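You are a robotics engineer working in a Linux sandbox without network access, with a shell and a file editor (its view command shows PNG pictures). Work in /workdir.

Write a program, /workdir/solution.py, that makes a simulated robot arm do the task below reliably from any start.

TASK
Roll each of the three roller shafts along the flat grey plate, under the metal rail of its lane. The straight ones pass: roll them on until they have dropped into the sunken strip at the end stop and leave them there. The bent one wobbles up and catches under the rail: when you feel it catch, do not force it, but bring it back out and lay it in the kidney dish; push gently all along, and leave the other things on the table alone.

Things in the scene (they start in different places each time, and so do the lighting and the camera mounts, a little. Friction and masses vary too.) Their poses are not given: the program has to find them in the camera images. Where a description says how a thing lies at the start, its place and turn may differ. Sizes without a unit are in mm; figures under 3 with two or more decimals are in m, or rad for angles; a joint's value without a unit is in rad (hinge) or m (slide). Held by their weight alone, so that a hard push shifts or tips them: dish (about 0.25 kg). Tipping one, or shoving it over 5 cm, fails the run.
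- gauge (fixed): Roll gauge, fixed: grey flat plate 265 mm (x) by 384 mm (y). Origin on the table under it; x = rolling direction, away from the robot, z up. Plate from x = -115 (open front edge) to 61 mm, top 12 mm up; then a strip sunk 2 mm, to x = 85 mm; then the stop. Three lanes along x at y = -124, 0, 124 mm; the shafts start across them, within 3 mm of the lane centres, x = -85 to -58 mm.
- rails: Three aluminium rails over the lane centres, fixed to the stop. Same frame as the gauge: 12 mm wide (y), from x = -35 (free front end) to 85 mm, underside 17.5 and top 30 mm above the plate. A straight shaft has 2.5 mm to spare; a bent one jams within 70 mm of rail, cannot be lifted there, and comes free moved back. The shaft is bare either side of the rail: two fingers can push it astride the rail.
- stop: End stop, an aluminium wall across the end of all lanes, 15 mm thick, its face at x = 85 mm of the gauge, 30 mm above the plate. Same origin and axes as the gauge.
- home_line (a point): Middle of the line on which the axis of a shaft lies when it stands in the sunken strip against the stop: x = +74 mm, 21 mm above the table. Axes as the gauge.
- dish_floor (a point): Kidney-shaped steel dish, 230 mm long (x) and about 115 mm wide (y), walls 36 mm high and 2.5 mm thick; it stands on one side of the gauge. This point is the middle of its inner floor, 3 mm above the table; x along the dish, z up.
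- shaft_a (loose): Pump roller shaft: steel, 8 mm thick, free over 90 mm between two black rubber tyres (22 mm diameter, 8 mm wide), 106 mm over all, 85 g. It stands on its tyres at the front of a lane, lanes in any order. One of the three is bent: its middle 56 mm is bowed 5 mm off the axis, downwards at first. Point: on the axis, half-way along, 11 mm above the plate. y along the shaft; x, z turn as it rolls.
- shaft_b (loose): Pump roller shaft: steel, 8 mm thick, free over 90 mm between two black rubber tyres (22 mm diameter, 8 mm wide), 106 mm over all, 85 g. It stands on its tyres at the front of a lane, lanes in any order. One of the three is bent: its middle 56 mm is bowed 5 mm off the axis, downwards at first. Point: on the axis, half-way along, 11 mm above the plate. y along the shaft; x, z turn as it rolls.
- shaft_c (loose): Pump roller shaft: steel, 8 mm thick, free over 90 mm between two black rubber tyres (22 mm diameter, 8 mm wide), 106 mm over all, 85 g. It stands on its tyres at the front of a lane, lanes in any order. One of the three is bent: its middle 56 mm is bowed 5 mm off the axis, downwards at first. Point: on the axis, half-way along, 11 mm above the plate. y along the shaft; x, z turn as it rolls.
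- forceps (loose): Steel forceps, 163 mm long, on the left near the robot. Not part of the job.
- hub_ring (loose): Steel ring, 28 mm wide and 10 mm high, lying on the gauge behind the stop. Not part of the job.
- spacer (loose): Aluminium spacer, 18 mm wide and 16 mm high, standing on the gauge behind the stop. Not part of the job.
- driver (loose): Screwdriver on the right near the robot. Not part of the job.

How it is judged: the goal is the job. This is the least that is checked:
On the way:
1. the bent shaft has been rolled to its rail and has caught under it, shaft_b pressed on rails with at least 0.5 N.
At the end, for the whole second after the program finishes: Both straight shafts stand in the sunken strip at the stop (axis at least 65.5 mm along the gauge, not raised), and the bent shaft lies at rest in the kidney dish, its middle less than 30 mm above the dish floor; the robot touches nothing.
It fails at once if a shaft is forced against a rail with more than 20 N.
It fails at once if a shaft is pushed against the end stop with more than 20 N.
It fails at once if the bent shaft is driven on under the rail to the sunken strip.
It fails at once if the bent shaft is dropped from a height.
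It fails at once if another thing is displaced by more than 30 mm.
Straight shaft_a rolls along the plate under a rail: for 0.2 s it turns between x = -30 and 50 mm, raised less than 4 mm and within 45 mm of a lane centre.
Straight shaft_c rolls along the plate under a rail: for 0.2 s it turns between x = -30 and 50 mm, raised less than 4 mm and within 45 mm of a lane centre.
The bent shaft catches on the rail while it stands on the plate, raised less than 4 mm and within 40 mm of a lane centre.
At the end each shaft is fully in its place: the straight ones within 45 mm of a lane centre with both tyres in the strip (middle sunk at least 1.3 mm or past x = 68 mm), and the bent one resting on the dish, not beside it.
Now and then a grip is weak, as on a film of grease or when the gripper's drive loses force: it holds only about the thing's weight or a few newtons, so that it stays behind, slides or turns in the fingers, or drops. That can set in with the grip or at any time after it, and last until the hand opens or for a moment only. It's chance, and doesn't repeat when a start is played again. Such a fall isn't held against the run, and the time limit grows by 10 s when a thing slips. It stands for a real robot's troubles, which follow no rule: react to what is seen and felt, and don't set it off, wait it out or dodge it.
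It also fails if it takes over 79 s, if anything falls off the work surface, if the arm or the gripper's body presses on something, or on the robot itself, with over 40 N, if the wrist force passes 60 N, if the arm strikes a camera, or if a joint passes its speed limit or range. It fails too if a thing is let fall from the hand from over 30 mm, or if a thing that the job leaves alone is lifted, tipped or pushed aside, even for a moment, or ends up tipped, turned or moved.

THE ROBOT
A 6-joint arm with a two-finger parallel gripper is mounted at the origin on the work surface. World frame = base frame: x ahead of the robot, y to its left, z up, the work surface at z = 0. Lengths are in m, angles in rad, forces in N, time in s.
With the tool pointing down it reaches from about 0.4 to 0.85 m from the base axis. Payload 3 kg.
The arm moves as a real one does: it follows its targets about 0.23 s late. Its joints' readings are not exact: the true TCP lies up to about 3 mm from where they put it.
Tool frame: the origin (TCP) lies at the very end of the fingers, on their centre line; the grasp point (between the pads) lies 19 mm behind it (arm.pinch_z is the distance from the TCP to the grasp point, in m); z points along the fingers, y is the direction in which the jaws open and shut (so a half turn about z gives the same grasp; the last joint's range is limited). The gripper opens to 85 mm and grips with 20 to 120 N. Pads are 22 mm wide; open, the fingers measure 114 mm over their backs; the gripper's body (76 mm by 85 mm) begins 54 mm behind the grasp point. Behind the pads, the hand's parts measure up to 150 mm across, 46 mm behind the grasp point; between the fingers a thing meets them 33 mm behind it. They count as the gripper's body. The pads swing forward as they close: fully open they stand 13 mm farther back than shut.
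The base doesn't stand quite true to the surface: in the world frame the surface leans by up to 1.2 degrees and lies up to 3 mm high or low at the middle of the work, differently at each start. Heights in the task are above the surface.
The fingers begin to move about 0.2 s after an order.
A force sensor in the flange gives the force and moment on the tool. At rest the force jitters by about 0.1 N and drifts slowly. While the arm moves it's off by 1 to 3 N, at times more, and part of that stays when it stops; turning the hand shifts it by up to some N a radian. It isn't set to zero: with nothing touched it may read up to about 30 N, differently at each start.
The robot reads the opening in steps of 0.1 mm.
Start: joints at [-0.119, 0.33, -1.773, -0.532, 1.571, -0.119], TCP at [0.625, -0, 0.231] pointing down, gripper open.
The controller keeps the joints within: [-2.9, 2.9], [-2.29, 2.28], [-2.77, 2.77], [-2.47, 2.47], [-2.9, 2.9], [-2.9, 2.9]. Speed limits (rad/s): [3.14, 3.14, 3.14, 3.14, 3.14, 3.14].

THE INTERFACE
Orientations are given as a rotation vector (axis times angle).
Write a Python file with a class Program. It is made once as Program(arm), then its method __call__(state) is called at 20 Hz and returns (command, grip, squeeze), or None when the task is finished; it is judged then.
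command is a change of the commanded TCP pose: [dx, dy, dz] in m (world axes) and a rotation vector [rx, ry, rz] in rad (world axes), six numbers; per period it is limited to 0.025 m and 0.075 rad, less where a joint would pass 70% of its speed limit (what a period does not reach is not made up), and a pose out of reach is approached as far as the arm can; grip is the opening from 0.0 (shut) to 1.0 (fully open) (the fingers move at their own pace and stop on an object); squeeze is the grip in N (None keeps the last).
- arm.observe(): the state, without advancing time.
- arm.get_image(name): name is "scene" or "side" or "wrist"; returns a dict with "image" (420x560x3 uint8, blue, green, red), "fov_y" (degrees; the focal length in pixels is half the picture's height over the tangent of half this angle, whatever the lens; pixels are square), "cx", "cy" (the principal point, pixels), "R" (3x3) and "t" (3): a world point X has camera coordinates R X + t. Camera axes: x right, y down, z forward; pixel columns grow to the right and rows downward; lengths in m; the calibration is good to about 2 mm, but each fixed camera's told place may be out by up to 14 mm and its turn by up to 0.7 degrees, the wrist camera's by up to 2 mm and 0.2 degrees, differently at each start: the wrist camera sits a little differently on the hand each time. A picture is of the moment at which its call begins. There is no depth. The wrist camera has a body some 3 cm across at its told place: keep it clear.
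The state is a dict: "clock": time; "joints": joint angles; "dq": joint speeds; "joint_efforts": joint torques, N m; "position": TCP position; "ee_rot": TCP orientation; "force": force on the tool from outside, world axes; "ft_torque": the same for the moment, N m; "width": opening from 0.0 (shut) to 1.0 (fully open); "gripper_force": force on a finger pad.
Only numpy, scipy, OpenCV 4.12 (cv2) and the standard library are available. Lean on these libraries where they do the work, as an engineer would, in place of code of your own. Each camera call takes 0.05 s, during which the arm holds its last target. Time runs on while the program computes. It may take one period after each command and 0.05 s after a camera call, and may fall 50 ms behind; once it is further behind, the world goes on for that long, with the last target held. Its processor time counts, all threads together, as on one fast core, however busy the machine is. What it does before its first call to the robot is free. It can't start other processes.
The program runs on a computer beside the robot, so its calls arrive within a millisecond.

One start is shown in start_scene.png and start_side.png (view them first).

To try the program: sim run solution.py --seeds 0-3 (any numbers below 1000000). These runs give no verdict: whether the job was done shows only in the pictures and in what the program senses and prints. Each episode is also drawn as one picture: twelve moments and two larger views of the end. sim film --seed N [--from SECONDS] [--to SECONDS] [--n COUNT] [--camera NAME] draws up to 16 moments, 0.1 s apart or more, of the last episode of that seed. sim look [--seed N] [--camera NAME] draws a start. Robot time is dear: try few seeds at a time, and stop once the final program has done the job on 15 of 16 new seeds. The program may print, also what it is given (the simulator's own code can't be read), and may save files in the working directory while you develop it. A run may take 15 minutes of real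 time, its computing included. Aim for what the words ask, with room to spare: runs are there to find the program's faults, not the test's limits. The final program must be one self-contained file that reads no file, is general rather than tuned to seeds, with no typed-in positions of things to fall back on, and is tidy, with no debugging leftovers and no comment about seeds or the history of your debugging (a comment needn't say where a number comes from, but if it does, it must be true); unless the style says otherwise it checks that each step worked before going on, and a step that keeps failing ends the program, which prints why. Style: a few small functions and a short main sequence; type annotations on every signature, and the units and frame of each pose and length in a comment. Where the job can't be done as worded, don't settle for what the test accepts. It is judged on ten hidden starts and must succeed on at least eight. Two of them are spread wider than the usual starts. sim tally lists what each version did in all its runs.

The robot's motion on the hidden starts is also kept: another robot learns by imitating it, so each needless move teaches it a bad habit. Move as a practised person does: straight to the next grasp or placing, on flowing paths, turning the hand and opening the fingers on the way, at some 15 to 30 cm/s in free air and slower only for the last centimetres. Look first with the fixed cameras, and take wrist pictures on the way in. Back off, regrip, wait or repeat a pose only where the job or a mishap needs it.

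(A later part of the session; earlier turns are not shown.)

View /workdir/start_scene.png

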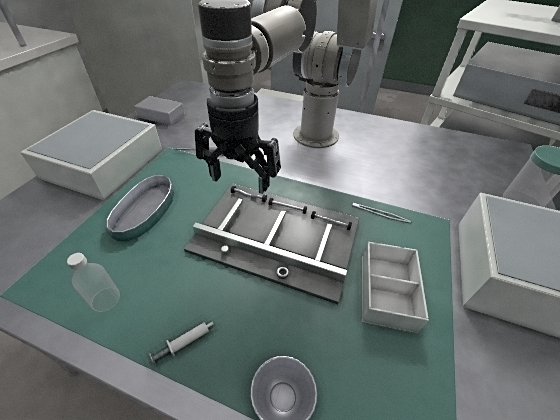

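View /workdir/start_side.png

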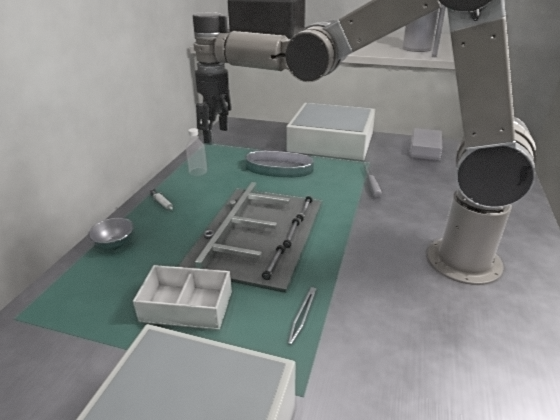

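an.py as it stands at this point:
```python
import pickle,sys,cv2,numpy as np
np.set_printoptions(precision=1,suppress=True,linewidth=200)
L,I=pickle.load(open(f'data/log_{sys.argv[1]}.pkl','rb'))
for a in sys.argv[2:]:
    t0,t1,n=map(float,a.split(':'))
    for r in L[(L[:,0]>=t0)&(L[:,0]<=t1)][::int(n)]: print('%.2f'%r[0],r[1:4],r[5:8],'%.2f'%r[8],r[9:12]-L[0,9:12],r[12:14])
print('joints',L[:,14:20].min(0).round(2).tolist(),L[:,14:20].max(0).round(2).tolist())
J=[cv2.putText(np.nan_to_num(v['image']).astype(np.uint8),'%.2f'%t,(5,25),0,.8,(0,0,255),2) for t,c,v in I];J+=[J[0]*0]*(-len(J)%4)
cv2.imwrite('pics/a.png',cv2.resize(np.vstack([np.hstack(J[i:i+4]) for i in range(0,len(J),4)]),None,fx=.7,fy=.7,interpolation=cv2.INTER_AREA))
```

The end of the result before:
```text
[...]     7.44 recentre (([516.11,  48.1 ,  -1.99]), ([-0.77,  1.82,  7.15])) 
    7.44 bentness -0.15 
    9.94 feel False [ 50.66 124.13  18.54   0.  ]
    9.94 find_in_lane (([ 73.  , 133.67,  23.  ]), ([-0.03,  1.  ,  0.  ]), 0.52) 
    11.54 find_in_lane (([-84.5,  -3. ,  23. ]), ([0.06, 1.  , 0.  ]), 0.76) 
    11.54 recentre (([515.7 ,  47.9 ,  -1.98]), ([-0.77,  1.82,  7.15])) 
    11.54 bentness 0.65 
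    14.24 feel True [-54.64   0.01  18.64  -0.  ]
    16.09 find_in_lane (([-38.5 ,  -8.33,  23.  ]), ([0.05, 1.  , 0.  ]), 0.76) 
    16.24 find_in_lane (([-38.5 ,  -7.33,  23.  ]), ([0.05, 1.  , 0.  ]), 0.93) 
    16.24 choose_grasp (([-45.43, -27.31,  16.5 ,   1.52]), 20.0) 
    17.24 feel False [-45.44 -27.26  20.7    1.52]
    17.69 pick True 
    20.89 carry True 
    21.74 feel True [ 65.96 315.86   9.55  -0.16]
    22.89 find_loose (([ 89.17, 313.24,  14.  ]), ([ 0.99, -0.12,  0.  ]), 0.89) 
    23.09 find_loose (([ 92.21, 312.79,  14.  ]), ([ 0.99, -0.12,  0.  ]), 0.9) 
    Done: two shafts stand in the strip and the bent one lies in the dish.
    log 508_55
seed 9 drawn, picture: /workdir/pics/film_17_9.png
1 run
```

```bash
cd /workdir; python3 an.py 634_64 26.3:27.2:2 29.8:31:2; cp pics/a.png pics/b.png; python3 an.py 508_55 13.8:14.7:2 17.3:18.4:2; cp pics/a.png pics/c.png; python3 an.py 529_-23 12.3:14:3 20.9:21.8:2 24.3:26.4:2
```

View /workdir/pics/b.png

View /workdir/pics/c.png

View /workdir/pics/a.png

```text
26.31 [-56. 124.  18.] [-57.3 123.7  18.6] -0.00 [ 0.2 -0.5 -0.7] [54.  0.]
26.41 [-55.4 124.   18. ] [-56.8 123.7  18.6] -0.00 [ 0.4 -0.   0.1] [54.   0.3]
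26.51 [-54.8 124.   18. ] [-56.2 123.7  18.5] -0.00 [-1.3 -0.4  0.6] [54.   0.9]
26.61 [-57.2 124.   18. ] [-55.7 123.6  18.4] -0.00 [-2.2 -0.4  0.8] [54.   1.4]
26.71 [-58.  124.   18.3] [-55.4 123.6  18.3] -0.00 [-5.4 -1.   2.4] [54.   2.8]
26.81 [-63.5 124.   20.6] [-55.4 123.6  18.3] -0.00 [-5.3 -0.9  2.3] [54.   2.7]
26.91 [-67.5 124.   27.1] [-55.5 123.6  18.3] -0.00 [-2.4  0.1  3. ] [54.   1.9]
27.01 [-68.3 124.   41.1] [-60.4 122.3  16.7] -0.00 [ 1.   0.1 -1.5] [54.  0.]
27.11 [-68.9 123.8  54.3] [-63.3 121.7  22.9] -0.00 [ 1.7 -0.3 -1.3] [54.  0.]
29.81 [-46.5  96.7  16.7] [-46.4  96.5  18.2] 1.54 [-1.7 -3.   0.4] [36.  0.]
29.91 [-46.5  96.7  16.7] [-46.3  96.5  17.7] 1.54 [-1.3 -3.4  0.8] [36.  0.]
30.01 [-46.5  96.7  16.7] [-46.3  96.5  17.5] 1.54 [-0.7 -3.4  0.7] [22.8  0. ]
30.11 [-46.5  96.7  16.7] [-46.3  96.5  17.4] 1.54 [-2.1 -2.3  0. ] [7.9 1.6]
30.21 [-48.   96.7  18.8] [-46.3  96.5  17.4] 1.54 [-0.6 -3.3  1.7] [ 6.6 26.5]
30.31 [-52.9  96.7  20.1] [-46.3  96.5  17.4] 1.54 [-0.8 -3.2  1.7] [ 6.6 26.5]
30.41 [-54.4  96.7  27.5] [-46.3  96.5  17.4] 1.54 [-0.7 -3.2  0.7] [ 7.3 10.1]
30.51 [-55.   96.7  42. ] [-48.5  96.   18.5] 1.54 [-0.9 -2.7 -1.7] [7.3 9.7]
30.61 [-56.1  96.7  63.5] [-49.5  95.9  25.9] 1.54 [-0.  -3.3 -0.4] [ 6.5 28.3]
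30.71 [-58.   93.   86.9] [-51.2  95.7  37.1] 1.54 [-0.5 -2.5 -2. ] [ 6.5 28.3]
30.81 [-61.5  80.9 100.9] [-52.1  95.7  53.9] 1.54 [ 0.3 -2.6 -0.7] [ 6.5 28.3]
30.91 [-66.4  60.8 105. ] [-54.   94.4  73.3] 1.53 [-0.4 -2.2 -1.6] [ 6.5 28.3]
joints [-0.78, 0.33, -2.3, -1.41, 1.57, -1.35] [0.21, 0.89, -1.68, -0.53, 1.58, 0.27]
13.84 [-55.4  -0.   18. ] [-56.7   0.   18.6] 0.00 [-0.7 -0.6 -1.1] [54.  0.]
13.94 [-54.8  -0.   18. ] [-56.1   0.   18.7] 0.00 [-0.6 -0.4 -1.3] [54.  0.]
14.04 [-54.2  -0.   18. ] [-55.6   0.   18.7] 0.00 [-1.8 -0.4 -0.5] [54.   0.6]
14.14 [-56.6  -0.   18. ] [-55.1   0.   18.6] -0.00 [-3.5 -0.3  0.9] [54.   1.5]
14.24 [-57.4  -0.   18.3] [-54.6   0.   18.6] -0.00 [-3.5 -0.5  0.3] [54.   1.6]
14.34 [-62.9  -0.   20.6] [-54.6   0.   18.6] -0.00 [-3.  -0.2  0.1] [54.   1.5]
14.44 [-66.8  -0.   27.1] [-54.8   0.1  18.9] -0.00 [ 0.4 -0.6 -1.1] [54.   0.1]
14.54 [-67.6   0.   41.1] [-58.6   0.5  20.5] -0.00 [ 0.6  0.2 -1.2] [54.  0.]
14.64 [-68.2  -0.2  54.3] [-60.8   0.8  27.4] -0.00 [ 0.3 -0.6 -0.3] [54.  0.]
17.34 [-45.4 -27.3  16.7] [-45.4 -27.3  18.2] 1.52 [-1.7  1.9 -0.7] [36.  0.]
17.44 [-45.4 -27.3  16.7] [-45.3 -27.3  17.7] 1.52 [-1.3  2.3  0.3] [36.  0.]
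17.54 [-45.4 -27.3  16.7] [-45.2 -27.3  17.5] 1.52 [-1.2  2.2  0.3] [22.8  0.1]
17.64 [-45.4 -27.3  16.7] [-45.2 -27.3  17.4] 1.52 [0.1 3.  0.2] [7.9 5.4]
17.74 [-46.9 -27.3  18.9] [-45.2 -27.3  17.4] 1.52 [-1.1  1.9  2.5] [ 6.6 26.6]
17.84 [-52.  -27.3  19.9] [-45.2 -27.3  17.4] 1.52 [-1.1  2.1  2.4] [ 6.6 26.7]
17.94 [-54.3 -27.3  26.7] [-45.2 -27.3  17.4] 1.52 [-1.2  2.1  2.7] [ 6.6 26.7]
18.04 [-55.  -27.3  41. ] [-48.  -27.6  18.5] 1.52 [-1.3  1.9 -2.6] [ 6.6 26.4]
18.14 [-56.  -27.3  62.3] [-49.  -28.   26.2] 1.52 [-2.6  1.9 -1.8] [ 6.6 26.4]
18.24 [-56.1 -24.5  86. ] [-50.5 -28.   36.9] 1.52 [-1.6  2.  -2.3] [ 6.6 26.4]
18.34 [-53.2 -14.6 100.5] [-51.2 -28.1  53.3] 1.52 [-1.6  2.  -2.1] [ 6.6 26.4]
joints [-0.36, 0.28, -2.62, -1.71, 1.56, -1.74] [0.49, 0.88, -1.74, -0.52, 1.57, 0.58]
12.31 [ -56.3 -124.    18. ] [ -57.8 -124.2   18.6] -0.00 [-1.4 -0.5  0.1] [54.  0.]
12.46 [ -55.4 -124.    18. ] [ -56.9 -124.2   18.6] -0.00 [-1.1 -0.5  0.6] [54.  0.]
12.61 [ -54.5 -124.    18. ] [ -56.  -124.2   18.6] -0.00 [-0.3 -0.9  0.4] [54.  0.]
12.76 [ -53.6 -124.    18. ] [ -55.1 -124.2   18.6] -0.00 [-0.5 -0.7 -0.2] [54.  0.]
12.91 [ -52.7 -124.    18. ] [ -54.2 -124.2   18.5] -0.00 [-1.9  0.   0. ] [54.   0.5]
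13.06 [ -51.8 -124.    18. ] [ -53.3 -124.2   18.5] -0.00 [-1.7 -0.2 -0.5] [54.   0.6]
13.21 [ -50.9 -124.    18. ] [ -52.3 -124.3   18.6] -0.00 [-0.3 -0.2 -0.5] [54.  0.]
13.36 [ -50. -124.   18.] [ -51.4 -124.2   18.6] -0.00 [-0.8 -0.6 -0.4] [54.  0.]
13.51 [ -49.1 -124.    18. ] [ -50.6 -124.2   18.6] -0.00 [-0.5 -0.3 -0.7] [54.  0.]
13.66 [ -48.2 -124.    18. ] [ -49.7 -124.3   18.6] -0.00 [-1.1 -0.9  0. ] [54.  0.]
13.81 [ -47.3 -124.    18. ] [ -48.8 -124.3   18.6] -0.00 [-1.  -0.7 -0.1] [54.  0.]
13.96 [ -46.4 -124.    18. ] [ -47.9 -124.2   18.6] -0.00 [-0.9 -0.6 -0.8] [54.  0.]
20.91 [  -4.8 -124.    18. ] [  -6.3 -124.1   18.6] -0.00 [-2.3 -0.1  0.1] [54.   0.5]
21.01 [  -4.2 -124.    18. ] [  -5.7 -124.1   18.6] -0.00 [-2.4 -0.4  0.3] [54.   0.6]
21.11 [  -3.6 -124.    18. ] [  -5.1 -124.1   18.5] -0.00 [-2.7 -0.5  0.5] [54.   0.9]
21.21 [  -6.1 -124.    18. ] [  -4.6 -124.1   18.5] -0.00 [-4.   0.1  0.6] [54.   1.4]
21.31 [  -6.9 -124.    18.3] [  -4.1 -124.1   18.5] -0.00 [-3.7  0.4  1.9] [54.   1.7]
21.41 [ -12.4 -124.    20.6] [  -4.1 -124.1   18.5] -0.00 [-4.1  0.2  1.6] [54.   1.7]
21.51 [ -16.3 -124.    27.1] [  -4.5 -124.    18.3] -0.00 [ 0.3 -0.2  1.4] [54.   0.3]
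21.61 [ -17.1 -124.    41.1] [  -9.5 -121.9   17.1] -0.00 [ 0.4 -0.7 -0.9] [54.  0.]
21.71 [ -17.7 -123.8   54.3] [ -11.4 -121.3   24.3] 0.00 [-1.6  1.  -1.1] [54.  0.]
24.31 [  3.7 -98.   16.7] [  3.8 -98.   18.8] -1.56 [ 2.  -4.  -0.6] [36.  0.]
24.41 [  3.7 -98.   16.7] [  3.9 -98.1  17.9] -1.56 [ 1.1 -5.1  0.4] [36.  0.]
24.51 [  3.7 -98.   16.7] [  3.9 -98.1  17.6] -1.56 [ 1.4 -4.6  0.1] [30.1  0. ]
24.61 [  3.7 -98.   16.7] [  4.1 -97.9  17.5] -1.56 [ 1.6 -4.3 -0.1] [15.3  0. ]
24.71 [  3.3 -98.   17.5] [  4.  -97.9  17.4] -1.56 [ 1.2 -4.7  1.1] [ 6.6 25.9]
24.81 [  0.5 -98.   19.7] [  4.  -97.9  17.4] -1.56 [ 1.2 -4.6  0.8] [ 6.6 25.9]
24.91 [ -6.2 -98.   19.7] [  4.  -97.9  17.4] -1.56 [ 1.4 -4.6  0.6] [ 6.6 25.9]
25.01 [-13.1 -98.   19.7] [  3.3 -97.6  17.5] -1.56 [ 1.1 -4.5 -0.8] [ 6.6 25.8]
25.11 [-20.  -98.   19.7] [ -1.3 -96.   18.3] -1.56 [ 1.7 -3.6 -0.5] [ 6.6 25.8]
25.21 [-26.9 -98.   19.8] [ -7.3 -94.8  19.1] -1.55 [ 1.9 -3.5 -0.6] [ 6.6 25.8]
25.31 [-33.8 -98.   20.4] [-14.3 -95.5  19.6] -1.55 [ 2.3 -3.9 -2.2] [ 6.6 25.6]
25.41 [-40.4 -98.   22.2] [-21.5 -96.3  19.8] -1.56 [ 2.8 -3.2 -4.8] [ 6.6 25.3]
25.51 [-46.3 -98.   25.8] [-28.5 -97.   20.4] -1.56 [ 4.5 -3.5 -7.3] [ 6.6 24.8]
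25.61 [-52.  -98.   33.1] [-35.2 -97.3  21.9] -1.56 [ 4.2 -4.3 -7.9] [ 6.6 24.6]
25.71 [-55.4 -98.   48.7] [-41.4 -97.7  25.1] -1.56 [ 0.8 -4.1 -1.9] [ 6.6 25. ]
25.81 [-56.4 -98.2  71.4] [-45.4 -98.5  33.2] -1.56 [ 2.5 -3.8 -1. ] [ 6.6 24.9]
25.91 [ -55.7 -102.3   92.3] [-49.1 -98.8  45.2] -1.56 [ 1.5 -4.4 -2.1] [ 6.6 24.9]
26.01 [ -52.4 -112.2  103.2] [-51.3 -99.4  62.1] -1.55 [ 1.  -4.2 -1.6] [ 6.6 24.9]
26.11 [ -47.1 -126.1  105. ] [ -55.1 -100.8   77.6] -1.53 [ 0.5 -3.3 -2.1] [ 6.6 24.9]
26.21 [ -41.7 -140.1  105. ] [ -54.1 -107.2   90.8] -1.48 [ 1.7 -2.3 -0.9] [ 6.6 25. ]
26.31 [ -36.3 -154.1  105. ] [ -50.7 -117.4   98.5] -1.40 [ 0.4 -2.9 -1.2] [ 6.6 25. ]
joints [-0.7, 0.3, -2.56, -1.59, 1.56, -0.71] [0.05, 0.81, -1.77, -0.52, 1.57, 1.22]
```

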